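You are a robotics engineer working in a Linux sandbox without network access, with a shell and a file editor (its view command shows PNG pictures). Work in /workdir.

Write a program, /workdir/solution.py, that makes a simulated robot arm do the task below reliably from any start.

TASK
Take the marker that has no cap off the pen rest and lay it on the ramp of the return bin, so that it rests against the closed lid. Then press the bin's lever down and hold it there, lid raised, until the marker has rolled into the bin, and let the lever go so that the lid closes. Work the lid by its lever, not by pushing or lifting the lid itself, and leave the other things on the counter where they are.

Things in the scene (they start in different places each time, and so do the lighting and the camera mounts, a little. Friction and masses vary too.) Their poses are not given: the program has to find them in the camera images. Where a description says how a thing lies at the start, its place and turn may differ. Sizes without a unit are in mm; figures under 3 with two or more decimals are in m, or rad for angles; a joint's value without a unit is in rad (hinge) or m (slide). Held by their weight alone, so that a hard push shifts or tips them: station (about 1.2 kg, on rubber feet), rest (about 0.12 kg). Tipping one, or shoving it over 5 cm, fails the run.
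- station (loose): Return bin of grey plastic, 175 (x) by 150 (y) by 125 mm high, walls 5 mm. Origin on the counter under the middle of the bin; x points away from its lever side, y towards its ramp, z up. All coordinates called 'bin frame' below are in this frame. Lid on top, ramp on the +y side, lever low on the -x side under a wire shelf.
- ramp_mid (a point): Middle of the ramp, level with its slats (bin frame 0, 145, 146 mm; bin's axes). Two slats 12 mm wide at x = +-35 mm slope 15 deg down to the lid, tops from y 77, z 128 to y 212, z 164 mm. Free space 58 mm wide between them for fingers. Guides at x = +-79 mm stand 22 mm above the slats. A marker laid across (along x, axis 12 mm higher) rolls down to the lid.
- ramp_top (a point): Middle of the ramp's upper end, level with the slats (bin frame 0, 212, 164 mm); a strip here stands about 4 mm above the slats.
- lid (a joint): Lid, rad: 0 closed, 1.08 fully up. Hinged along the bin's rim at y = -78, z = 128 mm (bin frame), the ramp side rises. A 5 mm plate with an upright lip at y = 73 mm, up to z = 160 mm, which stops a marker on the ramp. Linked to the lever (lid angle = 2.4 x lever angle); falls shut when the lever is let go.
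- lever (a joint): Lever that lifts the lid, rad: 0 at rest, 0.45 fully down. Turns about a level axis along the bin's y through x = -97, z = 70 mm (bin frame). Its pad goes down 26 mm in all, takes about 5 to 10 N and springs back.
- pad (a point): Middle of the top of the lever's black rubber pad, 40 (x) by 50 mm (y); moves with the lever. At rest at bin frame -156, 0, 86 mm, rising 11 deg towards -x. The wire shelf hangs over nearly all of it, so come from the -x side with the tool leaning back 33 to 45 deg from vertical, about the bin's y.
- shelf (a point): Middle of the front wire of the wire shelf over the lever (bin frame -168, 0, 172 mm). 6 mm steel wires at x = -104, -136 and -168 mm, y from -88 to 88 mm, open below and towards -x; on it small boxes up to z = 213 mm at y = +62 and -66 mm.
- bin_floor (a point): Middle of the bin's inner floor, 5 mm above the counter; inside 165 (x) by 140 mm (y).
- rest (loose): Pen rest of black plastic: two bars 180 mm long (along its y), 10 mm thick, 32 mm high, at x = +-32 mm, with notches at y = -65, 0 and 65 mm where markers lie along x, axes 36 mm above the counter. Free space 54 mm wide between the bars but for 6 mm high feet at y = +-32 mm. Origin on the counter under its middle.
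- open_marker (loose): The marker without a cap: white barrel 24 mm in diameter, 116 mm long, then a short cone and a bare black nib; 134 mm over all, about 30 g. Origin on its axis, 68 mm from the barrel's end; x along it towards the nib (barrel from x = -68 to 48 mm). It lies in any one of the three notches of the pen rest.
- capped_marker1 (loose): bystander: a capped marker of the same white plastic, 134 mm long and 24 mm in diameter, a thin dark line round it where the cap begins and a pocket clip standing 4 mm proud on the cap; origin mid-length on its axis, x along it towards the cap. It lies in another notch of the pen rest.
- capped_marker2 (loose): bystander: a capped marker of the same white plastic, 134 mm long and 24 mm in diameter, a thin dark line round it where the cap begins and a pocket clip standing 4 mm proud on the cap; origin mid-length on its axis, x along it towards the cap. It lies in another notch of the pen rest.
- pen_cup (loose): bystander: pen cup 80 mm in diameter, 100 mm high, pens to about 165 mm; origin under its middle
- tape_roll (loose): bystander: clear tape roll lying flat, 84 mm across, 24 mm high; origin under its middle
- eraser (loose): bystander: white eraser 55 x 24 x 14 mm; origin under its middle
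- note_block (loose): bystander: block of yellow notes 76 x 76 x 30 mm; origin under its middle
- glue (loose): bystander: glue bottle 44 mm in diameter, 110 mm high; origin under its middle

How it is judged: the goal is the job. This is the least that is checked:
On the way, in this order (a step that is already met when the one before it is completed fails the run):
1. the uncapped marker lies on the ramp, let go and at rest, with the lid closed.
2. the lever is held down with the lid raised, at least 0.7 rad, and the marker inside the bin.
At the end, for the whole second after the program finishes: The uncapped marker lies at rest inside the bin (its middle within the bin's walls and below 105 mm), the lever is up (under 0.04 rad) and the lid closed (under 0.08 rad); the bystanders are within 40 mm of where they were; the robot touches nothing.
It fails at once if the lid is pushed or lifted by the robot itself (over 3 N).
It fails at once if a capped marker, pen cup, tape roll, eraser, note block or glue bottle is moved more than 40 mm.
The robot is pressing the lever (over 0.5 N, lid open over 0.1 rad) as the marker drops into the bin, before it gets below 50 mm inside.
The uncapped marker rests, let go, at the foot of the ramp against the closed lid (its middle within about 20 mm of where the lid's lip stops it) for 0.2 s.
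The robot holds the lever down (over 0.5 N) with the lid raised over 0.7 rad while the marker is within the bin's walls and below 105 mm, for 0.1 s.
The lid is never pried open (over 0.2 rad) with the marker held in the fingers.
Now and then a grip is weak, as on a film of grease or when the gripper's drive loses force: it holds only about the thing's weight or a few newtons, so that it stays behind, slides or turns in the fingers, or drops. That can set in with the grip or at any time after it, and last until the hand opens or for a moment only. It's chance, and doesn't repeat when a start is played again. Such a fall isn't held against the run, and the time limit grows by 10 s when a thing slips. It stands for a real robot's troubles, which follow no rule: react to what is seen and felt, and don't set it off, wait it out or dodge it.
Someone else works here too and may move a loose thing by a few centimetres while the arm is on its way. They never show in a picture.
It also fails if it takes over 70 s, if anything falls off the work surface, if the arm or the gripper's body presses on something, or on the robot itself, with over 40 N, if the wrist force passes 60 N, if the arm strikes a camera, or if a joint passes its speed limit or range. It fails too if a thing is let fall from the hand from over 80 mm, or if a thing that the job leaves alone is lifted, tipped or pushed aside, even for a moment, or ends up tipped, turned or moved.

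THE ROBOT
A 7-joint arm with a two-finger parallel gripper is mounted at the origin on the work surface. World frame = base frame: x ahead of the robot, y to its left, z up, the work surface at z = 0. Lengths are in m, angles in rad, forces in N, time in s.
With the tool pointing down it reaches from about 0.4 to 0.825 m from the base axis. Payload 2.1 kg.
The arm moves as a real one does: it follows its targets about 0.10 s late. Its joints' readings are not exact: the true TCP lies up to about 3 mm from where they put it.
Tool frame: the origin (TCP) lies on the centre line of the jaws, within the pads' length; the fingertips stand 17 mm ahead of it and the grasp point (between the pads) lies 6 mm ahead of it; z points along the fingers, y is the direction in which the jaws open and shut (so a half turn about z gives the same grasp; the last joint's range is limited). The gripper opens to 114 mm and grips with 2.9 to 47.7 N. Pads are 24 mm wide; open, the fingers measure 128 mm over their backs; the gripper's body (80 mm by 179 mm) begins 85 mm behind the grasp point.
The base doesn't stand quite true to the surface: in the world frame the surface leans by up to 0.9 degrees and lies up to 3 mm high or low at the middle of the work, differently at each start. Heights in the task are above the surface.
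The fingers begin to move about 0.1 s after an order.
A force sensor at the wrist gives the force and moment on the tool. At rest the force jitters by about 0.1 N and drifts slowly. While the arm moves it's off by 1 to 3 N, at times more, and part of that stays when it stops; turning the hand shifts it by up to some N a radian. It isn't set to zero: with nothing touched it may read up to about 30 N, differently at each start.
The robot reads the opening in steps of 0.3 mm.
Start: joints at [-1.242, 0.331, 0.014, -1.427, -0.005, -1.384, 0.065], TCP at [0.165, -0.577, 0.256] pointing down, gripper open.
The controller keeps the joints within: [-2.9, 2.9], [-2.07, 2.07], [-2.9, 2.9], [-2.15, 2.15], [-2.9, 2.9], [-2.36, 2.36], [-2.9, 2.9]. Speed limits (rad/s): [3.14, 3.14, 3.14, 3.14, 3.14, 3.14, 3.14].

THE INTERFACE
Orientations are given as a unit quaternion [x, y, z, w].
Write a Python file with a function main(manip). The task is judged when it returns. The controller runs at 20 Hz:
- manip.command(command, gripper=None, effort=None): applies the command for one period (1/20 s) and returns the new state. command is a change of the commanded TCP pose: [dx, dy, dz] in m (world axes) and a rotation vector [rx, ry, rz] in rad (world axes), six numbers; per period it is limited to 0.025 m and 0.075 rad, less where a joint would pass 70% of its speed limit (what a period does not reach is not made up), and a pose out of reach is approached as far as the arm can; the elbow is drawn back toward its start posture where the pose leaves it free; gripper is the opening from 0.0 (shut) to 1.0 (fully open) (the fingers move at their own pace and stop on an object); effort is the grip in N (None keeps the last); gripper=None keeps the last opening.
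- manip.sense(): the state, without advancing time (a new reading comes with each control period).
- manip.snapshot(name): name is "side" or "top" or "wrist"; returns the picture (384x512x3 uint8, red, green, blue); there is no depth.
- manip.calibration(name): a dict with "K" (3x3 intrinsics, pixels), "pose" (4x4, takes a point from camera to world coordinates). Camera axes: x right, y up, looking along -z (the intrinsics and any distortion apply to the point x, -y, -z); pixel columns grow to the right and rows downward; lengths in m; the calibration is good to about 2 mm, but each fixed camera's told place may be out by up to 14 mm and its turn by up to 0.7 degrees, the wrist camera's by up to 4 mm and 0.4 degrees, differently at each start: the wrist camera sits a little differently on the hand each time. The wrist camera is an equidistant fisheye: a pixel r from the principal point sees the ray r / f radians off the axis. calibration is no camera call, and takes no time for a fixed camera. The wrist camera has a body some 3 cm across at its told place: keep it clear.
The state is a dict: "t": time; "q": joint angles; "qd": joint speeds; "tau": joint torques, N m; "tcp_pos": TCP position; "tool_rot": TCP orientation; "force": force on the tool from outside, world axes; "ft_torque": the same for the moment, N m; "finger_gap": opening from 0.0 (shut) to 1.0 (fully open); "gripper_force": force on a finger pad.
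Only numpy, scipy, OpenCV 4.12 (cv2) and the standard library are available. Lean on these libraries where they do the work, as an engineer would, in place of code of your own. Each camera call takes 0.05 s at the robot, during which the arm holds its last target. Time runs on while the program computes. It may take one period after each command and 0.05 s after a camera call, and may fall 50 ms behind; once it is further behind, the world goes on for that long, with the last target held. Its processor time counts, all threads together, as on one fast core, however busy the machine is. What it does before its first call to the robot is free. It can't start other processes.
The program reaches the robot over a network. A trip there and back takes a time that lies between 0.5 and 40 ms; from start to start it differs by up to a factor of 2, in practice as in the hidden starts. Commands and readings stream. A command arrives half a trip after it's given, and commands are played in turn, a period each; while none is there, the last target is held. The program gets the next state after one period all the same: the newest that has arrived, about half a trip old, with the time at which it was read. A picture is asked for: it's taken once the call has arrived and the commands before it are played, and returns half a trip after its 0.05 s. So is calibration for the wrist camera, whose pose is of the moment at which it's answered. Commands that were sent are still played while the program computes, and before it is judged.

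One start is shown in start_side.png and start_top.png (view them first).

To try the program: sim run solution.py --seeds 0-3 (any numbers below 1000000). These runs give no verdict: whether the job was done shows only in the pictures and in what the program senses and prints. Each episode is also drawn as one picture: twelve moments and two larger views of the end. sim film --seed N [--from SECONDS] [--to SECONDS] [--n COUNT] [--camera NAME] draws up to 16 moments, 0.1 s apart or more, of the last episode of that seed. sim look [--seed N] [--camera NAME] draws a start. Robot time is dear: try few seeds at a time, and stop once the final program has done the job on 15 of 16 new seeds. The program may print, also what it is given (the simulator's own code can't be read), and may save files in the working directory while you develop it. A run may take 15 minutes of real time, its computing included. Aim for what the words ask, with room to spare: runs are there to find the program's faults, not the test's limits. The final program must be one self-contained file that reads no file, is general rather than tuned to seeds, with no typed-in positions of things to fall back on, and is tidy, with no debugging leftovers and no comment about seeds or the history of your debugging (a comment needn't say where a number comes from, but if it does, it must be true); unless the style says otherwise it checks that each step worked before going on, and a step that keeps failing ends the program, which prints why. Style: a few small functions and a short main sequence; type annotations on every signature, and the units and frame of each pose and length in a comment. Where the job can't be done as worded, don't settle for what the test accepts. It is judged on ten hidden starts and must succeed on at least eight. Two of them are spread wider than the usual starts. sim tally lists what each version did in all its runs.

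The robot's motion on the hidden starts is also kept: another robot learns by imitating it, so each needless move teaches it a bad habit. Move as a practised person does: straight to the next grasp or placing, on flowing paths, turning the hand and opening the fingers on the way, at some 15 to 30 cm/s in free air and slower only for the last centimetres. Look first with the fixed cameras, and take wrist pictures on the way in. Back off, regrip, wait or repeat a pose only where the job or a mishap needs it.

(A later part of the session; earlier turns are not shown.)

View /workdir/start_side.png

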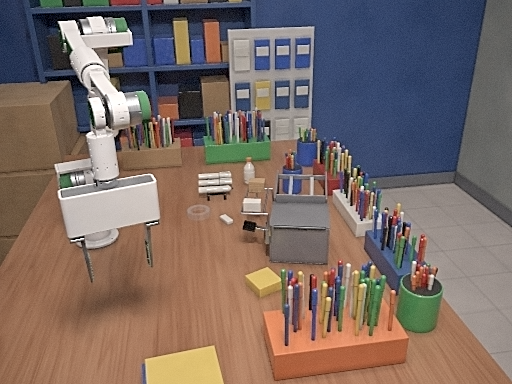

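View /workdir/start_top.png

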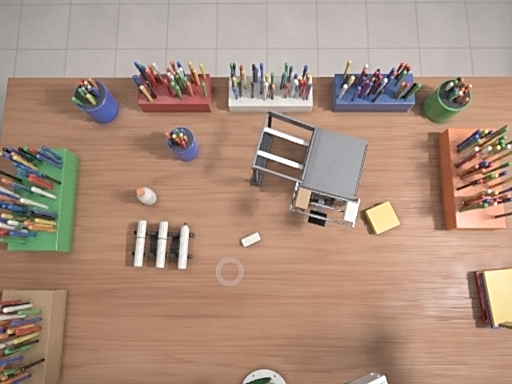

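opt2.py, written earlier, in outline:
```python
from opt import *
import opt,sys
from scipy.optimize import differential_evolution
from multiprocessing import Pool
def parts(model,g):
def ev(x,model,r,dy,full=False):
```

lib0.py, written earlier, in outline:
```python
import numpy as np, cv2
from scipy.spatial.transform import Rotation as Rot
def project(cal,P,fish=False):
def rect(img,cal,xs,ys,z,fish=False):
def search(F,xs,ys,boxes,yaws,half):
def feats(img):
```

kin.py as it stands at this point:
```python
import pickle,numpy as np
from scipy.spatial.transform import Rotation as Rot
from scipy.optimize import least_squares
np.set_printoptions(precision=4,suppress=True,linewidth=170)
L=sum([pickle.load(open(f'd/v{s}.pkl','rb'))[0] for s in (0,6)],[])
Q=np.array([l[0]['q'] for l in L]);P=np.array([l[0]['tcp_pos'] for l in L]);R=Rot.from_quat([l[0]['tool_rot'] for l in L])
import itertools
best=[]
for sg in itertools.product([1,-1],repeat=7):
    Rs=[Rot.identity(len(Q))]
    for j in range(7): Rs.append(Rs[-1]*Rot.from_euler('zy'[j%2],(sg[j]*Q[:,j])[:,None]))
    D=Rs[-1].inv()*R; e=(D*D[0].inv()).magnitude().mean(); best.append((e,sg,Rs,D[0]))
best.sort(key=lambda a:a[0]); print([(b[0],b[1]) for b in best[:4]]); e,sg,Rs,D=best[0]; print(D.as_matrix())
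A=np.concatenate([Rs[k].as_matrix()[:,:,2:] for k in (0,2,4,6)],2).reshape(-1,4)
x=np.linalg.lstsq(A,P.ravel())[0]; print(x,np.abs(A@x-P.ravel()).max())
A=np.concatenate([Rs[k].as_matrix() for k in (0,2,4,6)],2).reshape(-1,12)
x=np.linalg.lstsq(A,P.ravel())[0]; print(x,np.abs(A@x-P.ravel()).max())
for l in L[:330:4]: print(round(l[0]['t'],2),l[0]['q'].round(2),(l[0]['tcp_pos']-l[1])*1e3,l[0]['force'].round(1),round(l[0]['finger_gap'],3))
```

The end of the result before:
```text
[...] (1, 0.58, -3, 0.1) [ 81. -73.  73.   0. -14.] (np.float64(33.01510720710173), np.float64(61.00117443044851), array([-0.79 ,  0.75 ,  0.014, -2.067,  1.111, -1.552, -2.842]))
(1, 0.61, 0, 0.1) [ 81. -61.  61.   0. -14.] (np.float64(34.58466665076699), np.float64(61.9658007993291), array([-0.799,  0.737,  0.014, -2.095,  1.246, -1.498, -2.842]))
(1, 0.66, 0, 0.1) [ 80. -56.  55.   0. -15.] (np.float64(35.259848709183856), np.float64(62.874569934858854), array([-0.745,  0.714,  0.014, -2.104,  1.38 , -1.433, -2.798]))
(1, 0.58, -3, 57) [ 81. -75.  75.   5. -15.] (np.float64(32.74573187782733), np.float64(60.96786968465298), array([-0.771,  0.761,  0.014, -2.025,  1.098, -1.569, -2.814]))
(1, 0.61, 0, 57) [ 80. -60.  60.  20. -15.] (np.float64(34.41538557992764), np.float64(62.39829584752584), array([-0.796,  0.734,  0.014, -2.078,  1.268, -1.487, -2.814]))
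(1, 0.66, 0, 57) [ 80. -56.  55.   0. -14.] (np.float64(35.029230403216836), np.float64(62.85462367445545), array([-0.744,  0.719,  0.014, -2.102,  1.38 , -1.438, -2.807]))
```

```bash
cd /workdir; cat > opt3.py <<'E'
from opt2 import *
def job(a):
    lean,az=a; out=[]
    for roll in list(range(0,121,10))+list(range(-170,-60,10)):
        x=(lean,az,roll,0,-13); out.append((roll,)+ev(x,0,.6,0,True)[:2]+ev(x,1,.6,0,True))
    s=''
    for grp in (out[:13],out[13:]):
        o=max(grp,key=lambda o:min(o[1]+o[3],2*(o[4]-25))); s+=' | roll %4d box %3.0f z %3.0f vis %3.0f z %3.0f q4 %.2f q7 %.2f'%(*o[:5],o[5][3],o[5][6])
    return f'{lean} {az}'+s
for s in Pool(4).imap(job,[(l,a) for l in (50,55,60,65,70,75,80) for a in (-80,-70,-60,-50)]): print(s)
E
sed -i '1a import multiprocessing; multiprocessing.set_start_method("fork",force=True)' opt3.py; OMP_NUM_THREADS=1 python3 opt3.py
```

```text
50 -80 | roll   60 box -20 z  61 vis  -8 z  61 q4 -2.00 q7 -2.09 | roll -120 box -20 z  61 vis  -8 z  61 q4 -2.00 q7 1.05
50 -70 | roll   30 box -15 z  60 vis  -5 z  60 q4 -2.09 q7 -1.71 | roll -150 box -15 z  60 vis  -5 z  60 q4 -2.09 q7 1.44
50 -60 | roll    0 box -12 z  53 vis  -1 z  58 q4 -2.18 q7 -1.34 | roll -170 box -12 z  56 vis  -1 z  59 q4 -2.18 q7 1.63
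50 -50 | roll    0 box  -6 z  56 vis   9 z  59 q4 -2.28 q7 -1.50 | roll -170 box  -7 z  60 vis   7 z  60 q4 -2.28 q7 1.47
55 -80 | roll   60 box -15 z  61 vis  -5 z  61 q4 -1.99 q7 -2.15 | roll -120 box -15 z  61 vis  -5 z  61 q4 -1.99 q7 0.99
55 -70 | roll   30 box -14 z  51 vis  -5 z  61 q4 -2.08 q7 -1.79 | roll -150 box -14 z  51 vis  -5 z  61 q4 -2.08 q7 1.35
55 -60 | roll   10 box -10 z  45 vis   3 z  59 q4 -2.18 q7 -1.61 | roll -170 box -10 z  45 vis   3 z  59 q4 -2.18 q7 1.53
55 -50 | roll    0 box  -1 z  45 vis  15 z  59 q4 -2.29 q7 -1.62 | roll -170 box  -2 z  51 vis  13 z  61 q4 -2.29 q7 1.35
60 -80 | roll   70 box -13 z  62 vis  -2 z  62 q4 -1.97 q7 -2.39 | roll -110 box -13 z  62 vis  -2 z  62 q4 -1.97 q7 0.75
60 -70 | roll   40 box -11 z  49 vis  -0 z  62 q4 -2.07 q7 -2.04 | roll -150 box -11 z  41 vis  -0 z  55 q4 -2.07 q7 1.28
60 -60 | roll   20 box  -5 z  41 vis   8 z  55 q4 -2.18 q7 -1.88 | roll -160 box  -5 z  41 vis   8 z  55 q4 -2.18 q7 1.27
60 -50 | roll    0 box   3 z  34 vis  20 z  48 q4 -2.29 q7 -1.73 | roll -170 box   2 z  41 vis  19 z  55 q4 -2.30 q7 1.24
65 -80 | roll   70 box -10 z  61 vis   4 z  62 q4 -1.96 q7 -2.44 | roll -110 box -10 z  60 vis   4 z  60 q4 -1.96 q7 0.70
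65 -70 | roll   50 box  -6 z  49 vis   6 z  62 q4 -2.07 q7 -2.28 | roll -130 box  -6 z  49 vis   6 z  60 q4 -2.07 q7 0.86
65 -60 | roll   20 box  -1 z  30 vis  15 z  44 q4 -2.18 q7 -1.96 | roll -160 box  -1 z  30 vis  15 z  44 q4 -2.18 q7 1.18
65 -50 | roll   10 box   9 z  30 vis  26 z  44 q4 -2.29 q7 -2.01 | roll -170 box   9 z  30 vis  26 z  44 q4 -2.29 q7 1.14
70 -80 | roll   70 box  -4 z  52 vis  10 z  63 q4 -1.94 q7 -2.49 | roll -110 box  -4 z  44 vis  10 z  44 q4 -1.94 q7 0.66
70 -70 | roll   50 box  -2 z  39 vis  14 z  56 q4 -2.05 q7 -2.34 | roll -130 box  -2 z  39 vis  14 z  44 q4 -2.05 q7 0.80
70 -60 | roll   30 box   5 z  29 vis  22 z  44 q4 -2.17 q7 -2.21 | roll -150 box   5 z  29 vis  22 z  44 q4 -2.17 q7 0.93
70 -50 | roll   30 box  12 z  39 vis  30 z  56 q4 -2.30 q7 -2.45 | roll -150 box  12 z  39 vis  30 z  44 q4 -2.30 q7 0.69
75 -80 | roll   70 box   1 z  43 vis  19 z  59 q4 -1.92 q7 -2.53 | roll  -80 box   0 z  30 vis  12 z  33 q4 -1.92 q7 0.09
75 -70 | roll   50 box   5 z  30 vis  23 z  46 q4 -2.04 q7 -2.39 | roll  -90 box   1 z  30 vis  12 z  33 q4 -2.04 q7 0.05
75 -60 | roll   40 box  12 z  30 vis  30 z  46 q4 -2.16 q7 -2.45 | roll  -90 box   5 z  19 vis  16 z  33 q4 -2.17 q7 -0.19
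75 -50 | roll   40 box  17 z  43 vis  34 z  59 q4 -2.29 q7 -2.71 | roll -100 box   6 z  19 vis  22 z  33 q4 -2.29 q7 -0.27
80 -80 | roll   80 box  11 z  48 vis  29 z  63 q4 -1.90 q7 -2.75 | roll  -70 box   6 z   9 vis  18 z  23 q4 -1.90 q7 -0.13
80 -70 | roll   60 box  14 z  34 vis  32 z  49 q4 -2.02 q7 -2.62 | roll  -80 box   7 z   9 vis  18 z  23 q4 -2.02 q7 -0.18
80 -60 | roll   50 box  19 z  34 vis  37 z  49 q4 -2.15 q7 -2.69 | roll  -90 box  11 z   9 vis  22 z  23 q4 -2.15 q7 -0.25
80 -50 | roll   50 box  22 z  48 vis  37 z  63 q4 -2.42 q7 0.04 | roll -100 box  16 z   9 vis  28 z  23 q4 -2.28 q7 -0.34
```

```bash
cd /workdir; cat > ov2.py <<'E'
import pickle,cv2,numpy as np,itertools
from lib0 import *
from scipy.optimize import least_squares
sz=lambda y:128+(y-77)*36/135
E=[]
for x in(-41,-29,29,41): E.append((x,85,sz(85),x,205,sz(205)))
for x in(-79,79): E.append((x,85,sz(85)+22,x,205,sz(205)+22))
E+=[(87.5,-75,130,87.5,65,130),(-87.5,-75,130,-87.5,65,130),(-80,-78,130,80,-78,130),(-80,73,160,80,73,160),(-75,212,168,75,212,168)]
E+=[(x,-88,172,x,88,172) for x in(-104,-136,-168)]
p=[(-175.6,-25,89.8),(-175.6,25,89.8),(-136.4,25,82.2),(-136.4,-25,82.2)]; E+=[p[i]+p[(i+1)%4] for i in range(4)]
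E=np.array(E).reshape(-1,2,3)/1e3
L,I,b,r=pickle.load(open('d/v0.pkl','rb'))
tiles=[]
def world(P,o): return Rot.from_euler('z',o[3]).apply(P)+o[:3]
# hand-picked start: coarse search in the wrist picture
n,im,c,*_=I[9]; grey,_=feats(im)
xs=b[1]+np.arange(-.3,.3,.003); ys=b[2]+np.arange(-.3,.3,.003)
o=search(rect(grey,c,xs,ys,.14,True),xs,ys,[(-.09,.12,-.11,-.08,-1),(-.07,.07,.09,.2,-1),(-.08,.08,-.07,.075,.3),(.029,.041,.08,.21,1),(-.041,-.029,.08,.21,1),(.074,.084,.08,.21,1),(-.084,-.074,.08,.21,1)],b[3]+np.radians(np.arange(-6,7,1)),.23); print(o,b)
o=np.array([o[1],o[2],0,o[3]])
for k in (9,13):
    n,im,c,*_=I[k]; f=3; big=cv2.resize(im[:,:,::-1],None,fx=f,fy=f,interpolation=cv2.INTER_CUBIC)
    for a,e in E:
        for u in (project(c,world(np.linspace(a,e,14),o),True)+.5)*f-.5: cv2.circle(big,tuple(np.round(u).astype(int).tolist()),1,(0,0,255),-1)
    tiles.append(big[150:1000,100:1500])
cv2.imwrite('pics/z.png',np.vstack(tiles))
D=[pickle.load(open(f'd/s{i}.pkl','rb'))['wrist'][0] for i in range(12)]
m=np.median(D,0).astype(np.uint8)
cv2.imwrite('pics/w.png',np.vstack([cv2.resize(np.hstack([x[200:320,100:200,::-1],x[200:320,335:435,::-1]]),None,fx=6,fy=4,interpolation=cv2.INTER_CUBIC) for x in (D[2],D[3],D[7])]))
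E
python3 ov2.py
```

View /workdir/pics/z.png

View /workdir/pics/w.png

```text
(0.709634006023407, np.float64(0.6180000000000005), np.float64(-0.22099999999999947), np.float64(-0.26179938779914946)) (0.8631054162979126, np.float64(0.6150000000000002), np.float64(-0.22999999999999976), np.float64(-0.3665191429188092))
```

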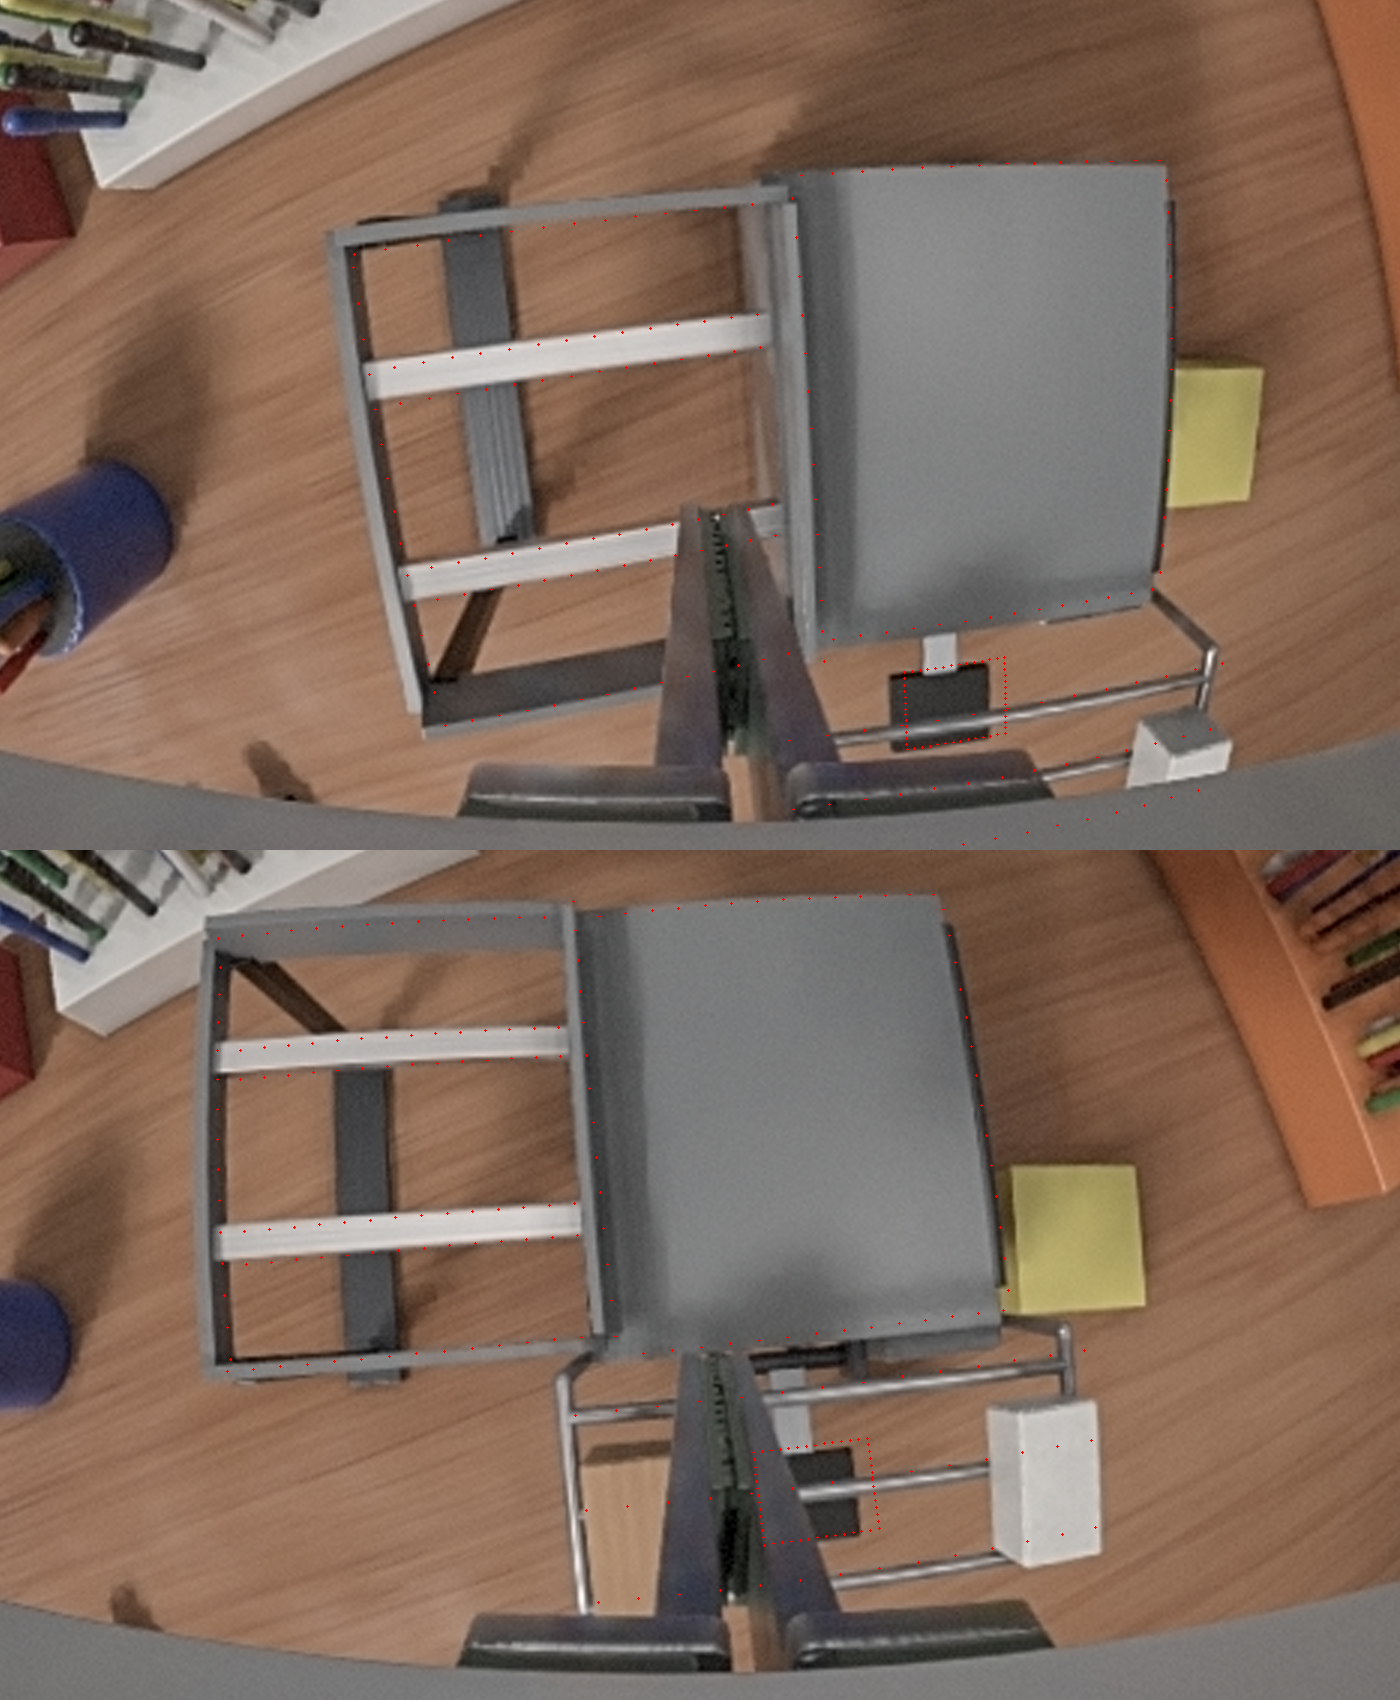

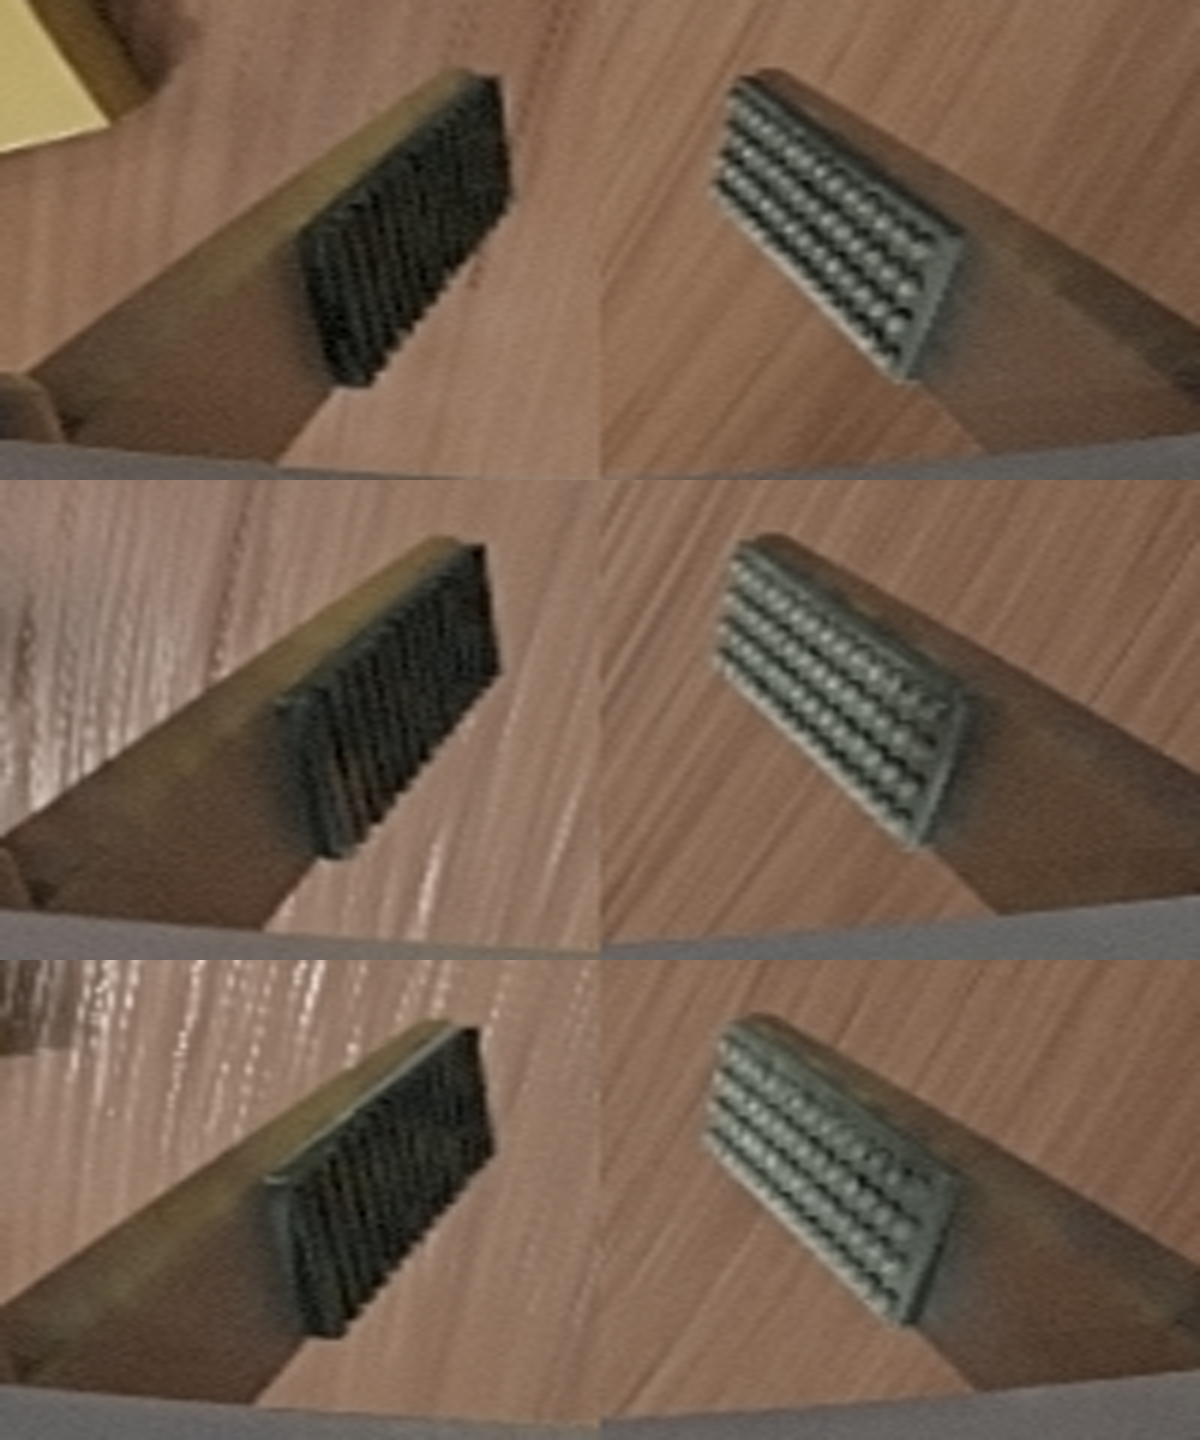

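```bash
cd /workdir; cat > solution.py <<'E'
"""Lay the uncapped marker on the return bin's ramp, then work the lever so that it rolls in.

Units are m, rad, N and s unless a comment says mm. A pose is a 4x4 matrix from the thing's own
frame (as the task defines it) to the world, unless a comment names another frame.
"""
from collections.abc import Callable, Sequence
from dataclasses import dataclass
from itertools import product
from typing import Any

import cv2
import numpy as np
from scipy.spatial.transform import Rotation

Array = np.ndarray
Patch = tuple[float, float, float, float, float]  # x0, x1, y0, y1 (mm, own frame), weight

cv2.setNumThreads(1)


class Failure(Exception):
    """A step did not work and cannot be made good."""


# ---------------------------------------------------------------- geometry

def pose(xyz: Sequence[float] = (0, 0, 0), rotvec: Sequence[float] = (0, 0, 0)) -> Array:
    """Pose from a position (m) and a rotation vector (rad)."""
    out = np.eye(4)
    out[:3, :3], out[:3, 3] = Rotation.from_rotvec(rotvec).as_matrix(), xyz
    return out


def apply(frame: Array, points: Array) -> Array:
    """Points (m) of `frame`, in its parent frame."""
    return points @ frame[:3, :3].T + frame[:3, 3]


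def heading(frame: Array) -> float:
    """Direction (rad) of a frame's x axis about its parent's z."""
    return float(np.arctan2(frame[1, 0], frame[0, 0]))


def difference(goal: Array, start: Array) -> Array:
    """Shift (m) and rotation vector (rad), world axes, from `start` to `goal`."""
    turn = Rotation.from_matrix(goal[:3, :3] @ start[:3, :3].T).as_rotvec()
    return np.r_[goal[:3, 3] - start[:3, 3], turn]


def moved(start: Array, step: Array) -> Array:
    """`start` after a shift (m) and a turn about its origin (rad), world axes."""
    out = pose(rotvec=step[3:]) @ start
    out[:3, 3] = start[:3, 3] + step[:3]
    return out


def box(x0: float, x1: float, y0: float, y1: float, z0: float, z1: float) -> Array:
    """Corners (m) of a box given in mm."""
    return np.array(list(product((x0, x1), (y0, y1), (z0, z1)))) / 1000


def sloped(x0: float, x1: float, z0: float, z1: float) -> Array:
    """Corners (m, bin frame) of a rail along the ramp; mm, with z above the slats' tops."""
    corners = box(x0, x1, 77, 212, 128 + z0, 128 + z1)
    corners[:, 2] += SLOPE * (corners[:, 1] - 0.077)
    return corners


def turned(*rings: tuple[float, float]) -> Array:
    """Points (m) on a body of revolution about x, from (x, radius) pairs in mm."""
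    angles = np.linspace(0, 2 * np.pi, 24, endpoint=False)
    return np.array([(x, r * np.cos(a), r * np.sin(a)) for x, r in rings for a in angles]) / 1000


# Convex parts whose outlines are fitted to pictures, each in its thing's own frame.
SLOPE = 36 / 135  # rise of the ramp per unit of the bin's y
PAD = apply(pose((-0.156, 0, 0.086), (0, np.radians(11), 0)), box(-20, 20, -25, 25, -6, 0))
STATION = [box(-87.5, 87.5, -75, 75, 0, 130), PAD, sloped(-41, -29, -4, 0), sloped(29, 41, -4, 0),
           sloped(-84, -79, -4, 22), sloped(79, 84, -4, 22), box(-84, 84, 212, 218, 156, 168),
           *(box(x - 2.6, x + 2.6, -88, 88, 169.4, 174.6) for x in (-104, -136, -168))]
MARKER = [turned((-68, 12), (48, 12), (57, 6))]
FINGER_PADS = [box(-12, 12, 57, 60, -23, 17), box(-12, 12, -60, -57, -23, 17)]  # fully open

# Views from above, for the coarse search: weight > 0 on the thing, < 0 on the counter round it.
STATION_PLAN = [(-90, 120, -110, -80, -1), (-70, 70, 90, 200, -1), (-80, 80, -70, 75, 0.3),
                *((x - 6, x + 6, 80, 210, 1) for x in (-81, -35, 35, 81))]
NOTCHES = (-65, 0, 65)  # mm along the rest's y
REST_PLAN = [(-85, 85, -100, 100, -1), *((-65, 65, y - 12, y + 12, 1) for y in NOTCHES)]
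OPEN_PLAN = [(-82, 82, -22, 22, -1), (-68, 50, -12, 12, 1), (50, 57, -7, 7, 1)]
CAPPED_PLAN = [(-82, 82, -22, 22, -1), (-67, 67, -12, 12, 1)]
PAD_PLAN = [(-190, -125, -45, 45, -1), (-176, -136, -25, 25, 1)]

DOWN = pose(rotvec=(np.pi, 0, 0))  # tool pointing down, its x along the parent's x


# ---------------------------------------------------------------- vision

@dataclass
class View:
    """A picture with its camera's intrinsics (pixels) and pose."""
    image: Array
    intrinsics: Array
    camera: Array
    fisheye: bool

    def project(self, points: Array) -> Array:
        """Pixels (column, row) of world points (m)."""
        ray = (points - self.camera[:3, 3]) @ self.camera[:3, :3] * (1, -1, -1)
        if self.fisheye:
            radius = np.hypot(ray[..., 0], ray[..., 1]) + 1e-9
            scale = np.arctan2(radius, ray[..., 2]) / radius
        else:
            scale = 1 / ray[..., 2]
        return ray[..., :2] * scale[..., None] * self.intrinsics.diagonal()[:2] + self.intrinsics[:2, 2]

    def grey(self) -> Array:
        """Per pixel, about 1 for grey of any brightness and 0 for wood or any other colour."""
        channels = cv2.split(self.image.astype(np.float32))
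        high, low = np.maximum.reduce(channels), np.minimum.reduce(channels)
        return np.clip((0.28 - (high - low) / (high + 10)) / 0.15, 0, 1)

    def white(self) -> Array:
        """Per pixel, about 1 for white plastic and 0 for wood."""
        red, green, blue = cv2.split(self.image.astype(np.float32))
        return np.clip((np.minimum(green, blue) - 0.6 * np.maximum(red, blue)) / 70, -0.2, 1)

    def cool(self) -> Array:
        """Per pixel, about 0 for grey or black and -1 for wood; linear, so edges stay in place."""
        return (self.image[..., 2].astype(np.float32) - self.image[..., 0]) / 60


def sample(feature: Array, pixels: Array) -> Array:
    """Feature values at a two-dimensional array of pixels."""
    return cv2.remap(feature, pixels.astype(np.float32), None, cv2.INTER_LINEAR,
                     borderMode=cv2.BORDER_REPLICATE)


def search(view: View, feature: Array, plan: list[Patch], near: Array, height: float,
           reach: Sequence[float], turns: Sequence[float], cell: float) -> tuple[float, Array]:
    """Best contrast and pose of `plan` on a level plane `height` (m) above the pose `near`.

    Tries shifts up to `reach` (m, along near's x and y) in steps of `cell` (m), and `turns` (rad).
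    """
    half = int(np.abs(np.array(plan)[:, :4]).max() * 1.2e-3 / cell)
    steps = [int(r / cell) for r in reach]
    x, y = np.meshgrid(*(np.arange(-n - half, n + half + 1) * cell for n in steps))
    plane = sample(feature, view.project(apply(near, np.dstack([x, y, np.full_like(x, height)]))))
    x, y = np.meshgrid(*[np.arange(-half, half + 1) * cell * 1000] * 2)
    best = (-np.inf, near)
    for turn in turns:
        u, v = x * np.cos(turn) + y * np.sin(turn), y * np.cos(turn) - x * np.sin(turn)
        weights = np.zeros(x.shape, np.float32)
        for x0, x1, y0, y1, weight in plan:
            weights[(x0 < u) & (u < x1) & (y0 < v) & (v < y1)] = weight
        weights /= np.where(weights > 0, weights[weights > 0].sum(), -weights[weights < 0].sum())
        _, score, _, at = cv2.minMaxLoc(cv2.matchTemplate(plane, weights, cv2.TM_CCORR))
        if score > best[0]:
            best = (score, near @ pose((*(np.subtract(at, steps) * cell), 0), (0, 0, turn)))
    return best


def outline(view: View, parts: list[Array], frame: Array) -> tuple[Array, Array]:
    """Points (m, own frame) on the parts' outlines, and their outward normals in the picture."""
    points, along = [], []
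    for part in parts:
        ray = apply(np.linalg.inv(view.camera) @ frame, part)
        flat = (ray[:, :2] / np.maximum(-ray[:, 2:], 0.01)).astype(np.float32)
        ring = part[cv2.convexHull(flat, returnPoints=False).ravel()]
        sides = np.roll(ring, -1, axis=0) - ring
        lengths = np.linalg.norm(sides, axis=1)
        ends = np.cumsum(lengths)
        spots = np.arange(0.001, ends[-1], np.clip(ends[-1] / 80, 0.002, 0.008))
        side = np.searchsorted(ends, spots)
        along.append(sides[side] / lengths[side, None])
        points.append(ring[side] + along[-1] * (spots - (ends - lengths)[side])[:, None])
    points, along = np.vstack(points), np.vstack(along)
    pixels = view.project(apply(frame, points))
    tangent = view.project(apply(frame, points + 1e-4 * along)) - pixels
    normals = tangent[:, ::-1] * (-1, 1) / np.linalg.norm(tangent, axis=1, keepdims=True)
    seen = np.all((pixels > 4) & (pixels < (507, 315 if view.fisheye else 379)), axis=1)
    return points[seen], normals[seen]


def fit(view: View, feature: Array, parts: list[Array], start: Array,
        spread: Sequence[float]) -> tuple[float, Array]:
    """Move `start` until the parts' outlines lie on edges where `feature` falls off outwards.

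    `spread` is how far it may be out along (m) and about (rad) its own axes.
    Returns the share of the outline that lies on an edge, and the pose.
    """
    feature = cv2.GaussianBlur(feature, (0, 0), 0.7)
    change, share = np.zeros(6), 0.0  # in units of `spread`
    for span in (9, 6, 4, 3, 2):  # pixels searched to each side
        frame = start @ pose(*np.split(change * spread, 2))
        points, normals = outline(view, parts, frame)
        if len(points) < 10:
            return 0.0, start
        pixels = view.project(apply(frame, points))
        offsets = np.arange(-span - 1, span + 1.1, 0.25)
        profile = sample(feature, pixels[:, None] + offsets[:, None] * normals[:, None])
        fall = profile[:, :-8] - profile[:, 8:]
        error, weight = offsets[4:-4][fall.argmax(axis=1)], np.clip(fall.max(axis=1) / 0.12 - 1, 0, 1)
        share = np.mean(weight * (np.abs(error) < 1.3))
        slopes = np.stack([np.sum((view.project(apply(frame @ pose(*np.split(nudge, 2)), points))
                                   - pixels) * normals, axis=1) * 100
                           for nudge in np.diag(spread) / 100], axis=1)
        step = np.zeros(6)
        for scale in (span, span / 2, span / 3, span / 3):
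            weighted = slopes.T * weight / (1 + ((error - slopes @ step) / scale) ** 2) ** 2 / 4
            step = np.linalg.solve(weighted @ slopes + np.eye(6), weighted @ error - change)
        change += step
    return share, start @ pose(*np.split(change * spread, 2))


def level(frame: Array, z: float) -> Array:
    """`frame` stood upright with its origin at height `z` (m)."""
    return pose((*frame[:2, 3], z), (0, 0, heading(frame)))


def find_station(view: View, near: Array, reach: Sequence[float], turn: float) -> Array:
    """The station's pose from above, within `reach` (m) and `turn` (rad) of the pose `near`."""
    score, rough = search(view, view.grey(), STATION_PLAN, level(near, 0), 0.14, reach,
                          np.arange(-turn, turn + 0.01, 0.07), 0.005)
    share, station = fit(view, view.cool(), STATION, rough,
                         (0.01, 0.01, 0.004 if view.fisheye else 1e-4, 0.004, 0.004, 0.05))
    print('station', round(score, 2), round(share, 2), station[:3, 3].round(4), round(heading(station), 3))
    if score < 0.35:
        raise Failure("the return bin is not to be seen")
    return station


def find_open_marker(view: View, near: Array, reach: Sequence[float], turn: float) -> tuple[Array, Array]:
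    """Poses of the pen rest (sought round `near`) and of the uncapped marker on it."""
    white = view.white()
    score, rest = search(view, white, REST_PLAN, level(near, 0), 0.038, reach,
                         np.arange(-turn, turn + 0.01, 0.07), 0.004)
    if score < 0.3:
        raise Failure("the markers on the pen rest are not to be seen")
    leads = []
    for y in NOTCHES:
        notch = rest @ pose((0, y / 1000, 0.036))
        capped = search(view, white, CAPPED_PLAN, notch, 0.002, (0.014, 0.008), [0], 0.0015)[0]
        for flip in (0, np.pi):
            bare, marker = search(view, white, OPEN_PLAN, notch, 0.002, (0.014, 0.008), [flip], 0.0015)
            leads.append(((bare - capped) / capped, marker))
    print('rest', round(score, 2), rest[:2, 3].round(3), round(heading(rest), 2), np.round([l[0] for l in leads], 3))
    return rest, max(leads, key=lambda lead: lead[0])[1]
E
cat > t1.py <<'E'
from solution import *
import pickle,time
def draw(v,parts,T,f=3):
    big=cv2.resize(v.image[:,:,::-1],None,fx=f,fy=f,interpolation=cv2.INTER_CUBIC)
    P,N=outline(v,parts,T); U=(v.project(apply(T,P))+.5)*f-.5
    for u,n in zip(U,N): cv2.line(big,tuple(np.round(u).astype(int).tolist()),tuple(np.round(u+n*2).astype(int).tolist()),(0,0,255),1)
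    return big
def tcp(s): return pose(s['tcp_pos'],Rotation.from_quat(s['tool_rot']).as_rotvec())
if __name__=='__main__':
  for i in range(12):
    d=pickle.load(open(f'd/s{i}.pkl','rb')); im,c=d['top']; v=View(im,c['K'],c['pose'],False); t=time.time()
    find_station(v,pose((.63,-.1,0)),(.2,.35),.91); t1=time.time(); r,m=find_open_marker(v,pose((.5,.15,0)),(.25,.4),1.54); t2=time.time()
    im,c=d['wrist']; w=View(im,c['K'],c['pose'],True); T=tcp(d['s'])
    sh,F=fit(w,w.cool(),FINGER_PADS,T,(.004,.004,.004,1e-5,1e-5,.003)); print('   fingers',round(sh,2),(np.linalg.inv(T)@F)[:3,3].round(4)*1e3,round(t1-t,2),round(t2-t1,2),round(time.time()-t2,3))
    if i==2: a=draw(w,FINGER_PADS,F,4)[750:1300,400:1936]
  for s in (0,6):
    L,I,b,r=pickle.load(open(f'd/v{s}.pkl','rb')); r=pose((r[1],r[2],0),(0,0,r[3])); b=pose((b[1],b[2],0),(0,0,b[3]))
    H=np.linalg.inv(tcp(I[5][3]))@I[5][2]['pose']
    for k in range(2,8):
      for nm,cam in (('cal',I[k][2]['pose']),('bef',tcp(I[k][3])@H)):
        w=View(I[k][1],I[k][2]['K'],cam,True); t=time.time(); _,m=find_open_marker(w,r,(.06,.06),.28); sh,m=fit(w,w.white(),MARKER,m,(.005,.005,.003,1e-5,.005,.05)); print('   ',k,nm,round(sh,2),m[:3,3].round(4),round(heading(m),3),round(time.time()-t,3))
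    if s==0: b1=draw(w,MARKER,m)[300:900]
    for k in (1,8,9,12,13,14,15):
        w=View(I[k][1],I[k][2]['K'],I[k][2]['pose'],True); t=time.time(); S=find_station(w,b,(.06,.06),.28); print('    ',k,round(time.time()-t,3))
        if s==0 and k==9: c1=draw(w,STATION,S)[250:1000]
  cv2.imwrite('pics/z.png',np.vstack([a,b1,c1]))
E
OMP_NUM_THREADS=1 python3 t1.py
```

View /workdir/pics/z.png

```text
station 0.86 0.49 [ 0.6845 -0.0373 -0.    ] 0.033
rest 0.76 [0.48  0.378] -0.07 [-0.018 -0.06   0.054  0.021 -0.028 -0.069]
   fingers 0.57 [-1.8 -2.  -2.8] 0.11 0.18 0.016
station 0.87 0.54 [ 0.6253 -0.2216  0.    ] -0.31
rest 0.74 [0.448 0.302] 0.14 [-0.02  -0.056  0.058  0.012 -0.011 -0.055]
   fingers 0.46 [-2.2  1.1 -3.1] 0.1 0.18 0.014
station 0.78 0.51 [ 0.6498 -0.1608  0.    ] -0.271
rest 0.76 [0.476 0.346] -0.21 [ 0.038  0.037 -0.031 -0.038 -0.041 -0.035]
   fingers 0.62 [-4.1  0.9 -1.8] 0.1 0.18 0.016
station 0.79 0.45 [ 0.6691 -0.1624  0.    ] -0.095
rest 0.63 [0.472 0.326] -0.14 [ 0.023  0.054 -0.053 -0.011 -0.058  0.006]
   fingers 0.61 [-1.6 -0.3 -3.9] 0.08 0.13 0.011
station 0.81 0.46 [ 0.6263 -0.2472 -0.    ] -0.286
rest 0.76 [0.424 0.21 ] -0.14 [-0.03  -0.025 -0.04  -0.026  0.049  0.062]
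   fingers 0.42 [-1.1  0.1  0.9] 0.08 0.16 0.013
station 0.83 0.48 [ 0.5945 -0.1079  0.    ] -0.214
rest 0.61 [0.364 0.322] -0.21 [-0.002 -0.032 -0.013 -0.032  0.064  0.036]
   fingers 0.41 [ 3.1  1.  -0.9] 0.08 0.16 0.016
station 0.88 0.5 [ 0.5691 -0.2487  0.    ] -0.164
rest 0.76 [0.396 0.242] -0.07 [-0.037 -0.061 -0.035 -0.058  0.047  0.024]
   fingers 0.46 [-0.4  1.5 -4.3] 0.08 0.15 0.009
station 0.75 0.38 [ 0.6667 -0.1307  0.    ] -0.216
rest 0.71 [0.456 0.322] 0.21 [ 0.026  0.044 -0.054 -0.041 -0.046 -0.051]
   fingers 0.55 [-0.5 -0.9 -3.1] 0.07 0.16 0.015
station 0.83 0.5 [ 0.6461 -0.0697  0.    ] -0.026
rest 0.76 [0.484 0.338] -0.07 [-0.043 -0.061 -0.043 -0.052  0.047  0.027]
   fingers 0.47 [-2.  -0.5 -2.6] 0.09 0.15 0.013
station 0.84 0.49 [ 0.6026 -0.1236  0.    ] -0.043
rest 0.66 [0.408 0.394] 0.21 [-0.019 -0.063  0.062  0.015 -0.011 -0.06 ]
   fingers 0.48 [-0.2  2.3 -3.3] 0.08 0.16 0.013
station 0.87 0.48 [ 0.6321 -0.2823  0.    ] -0.258
rest 0.73 [0.416 0.186] 0.21 [ 0.056  0.028 -0.035 -0.034 -0.034 -0.046]
   fingers 0.59 [-4.2 -2.7 -1. ] 0.08 0.16 0.013
station 0.82 0.54 [ 0.5792 -0.1769  0.    ] -0.291
rest 0.79 [0.384 0.314] -0.21 [-0.02  -0.069  0.062  0.016 -0.026 -0.062]
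   fingers 0.45 [-2.9  1.4 -1.4] 0.08 0.13 0.01
rest 0.61 [0.424 0.32 ] 0.17 [-0.035 -0.083  0.07  -0.026 -0.016 -0.089]
    2 cal 0.66 [0.4313 0.3181 0.0358] 0.184 0.266
rest 0.6 [0.431 0.305] 0.17 [-0.022 -0.079  0.063 -0.026 -0.013 -0.075]
    2 bef 0.61 [0.4346 0.3021 0.0358] 0.165 0.134
rest 0.7 [0.434 0.31 ] 0.17 [-0.044 -0.071  0.092  0.033 -0.014 -0.074]
    3 cal 0.84 [0.4359 0.3108 0.0363] 0.173 0.138
rest 0.72 [0.432 0.301] 0.17 [-0.037 -0.056  0.094  0.05  -0.019 -0.071]
    3 bef 0.82 [0.4373 0.3    0.0365] 0.159 0.145
rest 0.77 [0.426 0.308] 0.17 [-0.05  -0.07   0.014 -0.004 -0.04  -0.073]
    4 cal 0.93 [0.4344 0.3074 0.037 ] 0.172 0.13
rest 0.75 [0.432 0.297] 0.17 [-0.037 -0.054  0.013  0.006 -0.027 -0.059]
    4 bef 0.93 [0.4363 0.2987 0.0368] 0.16 0.126
rest 0.76 [0.436 0.298] 0.17 [-0.    -0.042  0.007  0.005  0.063  0.047]
    5 cal 0.76 [0.4351 0.365  0.0365] 0.16 0.127
rest 0.76 [0.436 0.298] 0.17 [-0.    -0.042  0.007  0.005  0.063  0.047]
    5 bef 0.76 [0.4351 0.365  0.0365] 0.16 0.129
rest 0.68 [0.435 0.302] 0.17 [ 0.007 -0.034  0.032  0.02   0.08   0.05 ]
    6 cal 0.73 [0.4346 0.3648 0.0362] 0.162 0.128
rest 0.71 [0.436 0.298] 0.17 [ 0.038 -0.001  0.003 -0.001  0.07   0.052]
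    6 bef 0.74 [0.4353 0.3651 0.0365] 0.157 0.13
rest 0.63 [0.436 0.298] 0.17 [ 0.047 -0.01  -0.013 -0.018  0.063  0.026]
    7 cal 0.73 [0.4338 0.3654 0.0368] 0.16 0.129
rest 0.64 [0.436 0.298] 0.17 [ 0.05  -0.01  -0.014 -0.019  0.063  0.019]
    7 bef 0.73 [0.4345 0.3653 0.0368] 0.159 0.133
station 0.64 0.51 [ 0.619  -0.2024  0.0012] -0.272
     1 0.184
station 0.41 0.43 [ 0.6207 -0.2418  0.0037] -0.312
     8 0.083
station 0.73 0.48 [ 0.6183 -0.2191  0.0048] -0.276
     9 0.085
station 0.69 0.52 [ 0.6172 -0.2218  0.0068] -0.28
     12 0.109
station 0.77 0.47 [ 0.617  -0.2185  0.0041] -0.282
     13 0.086
station 0.73 0.34 [ 0.6163 -0.2177  0.0035] -0.291
     14 0.086
station 0.73 0.09 [ 0.5944 -0.2117 -0.    ] -0.432
     15 0.084
rest 0.78 [0.393 0.264] -0.03 [ 0.017  0.004 -0.036 -0.032  0.015  0.027]
    2 cal 0.87 [0.3852 0.3297 0.0357] 3.09 0.125
rest 0.77 [0.396 0.252] -0.03 [ 0.021  0.018 -0.031 -0.014  0.013  0.03 ]
    2 bef 0.87 [0.3899 0.3178 0.0359] 3.074 0.133
rest 0.77 [0.397 0.256] -0.03 [-0.03  -0.058  0.065  0.052  0.02   0.024]
    3 cal 0.8 [0.4104 0.2551 0.0359] -0.049 0.129
rest 0.74 [0.4   0.248] -0.03 [-0.02  -0.05   0.076  0.066  0.012  0.025]
    3 bef 0.8 [0.4132 0.2462 0.0361] -0.059 0.131
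rest 0.78 [0.397 0.256] -0.03 [-0.034 -0.059 -0.031 -0.064  0.016  0.005]
    4 cal 0.96 [0.4044 0.3218 0.036 ] -0.051 0.127
rest 0.74 [0.396 0.248] -0.03 [-0.032 -0.035 -0.029 -0.038  0.014  0.013]
    4 bef 0.96 [0.406  0.3128 0.0362] -0.063 0.127
rest 0.75 [0.4   0.244] -0.03 [-0.021 -0.048 -0.024 -0.039  0.053  0.006]
    5 cal 0.85 [0.4093 0.3119 0.036 ] -0.064 0.131
rest 0.75 [0.4   0.244] -0.03 [-0.021 -0.048 -0.024 -0.039  0.053  0.006]
    5 bef 0.85 [0.4093 0.3119 0.036 ] -0.064 0.126
rest 0.73 [0.4   0.244] -0.03 [ 0.007 -0.016 -0.031 -0.052  0.071  0.01 ]
    6 cal 0.88 [0.4091 0.3106 0.0359] -0.059 0.128
rest 0.72 [0.4   0.244] -0.03 [ 0.025 -0.007 -0.019 -0.035  0.055  0.005]
    6 bef 0.85 [0.4094 0.3121 0.0358] -0.061 0.126
rest 0.65 [0.4   0.244] -0.03 [ 0.078  0.014 -0.004 -0.037  0.054  0.012]
    7 cal 0.76 [0.4096 0.1775 0.0361] -0.05 0.128
rest 0.66 [0.4   0.244] -0.03 [ 0.076  0.026 -0.007 -0.028  0.053  0.013]
    7 bef 0.76 [0.41   0.1771 0.0362] -0.051 0.129
station 0.79 0.64 [ 0.5701 -0.2328  0.0035] -0.152
     1 0.08
station 0.51 0.41 [ 0.5774 -0.2618  0.0062] -0.169
     8 0.078
station 0.73 0.5 [ 0.5704 -0.2468  0.0072] -0.16
     9 0.078
station 0.69 0.47 [ 0.5708 -0.249   0.0089] -0.156
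     12 0.075
station 0.8 0.49 [ 0.5689 -0.2458  0.0059] -0.16
     13 0.078
station 0.78 0.36 [ 0.5686 -0.2453  0.0035] -0.161
     14 0.08
station 0.77 0.33 [ 0.5682 -0.2451  0.0047] -0.161
     15 0.079
```

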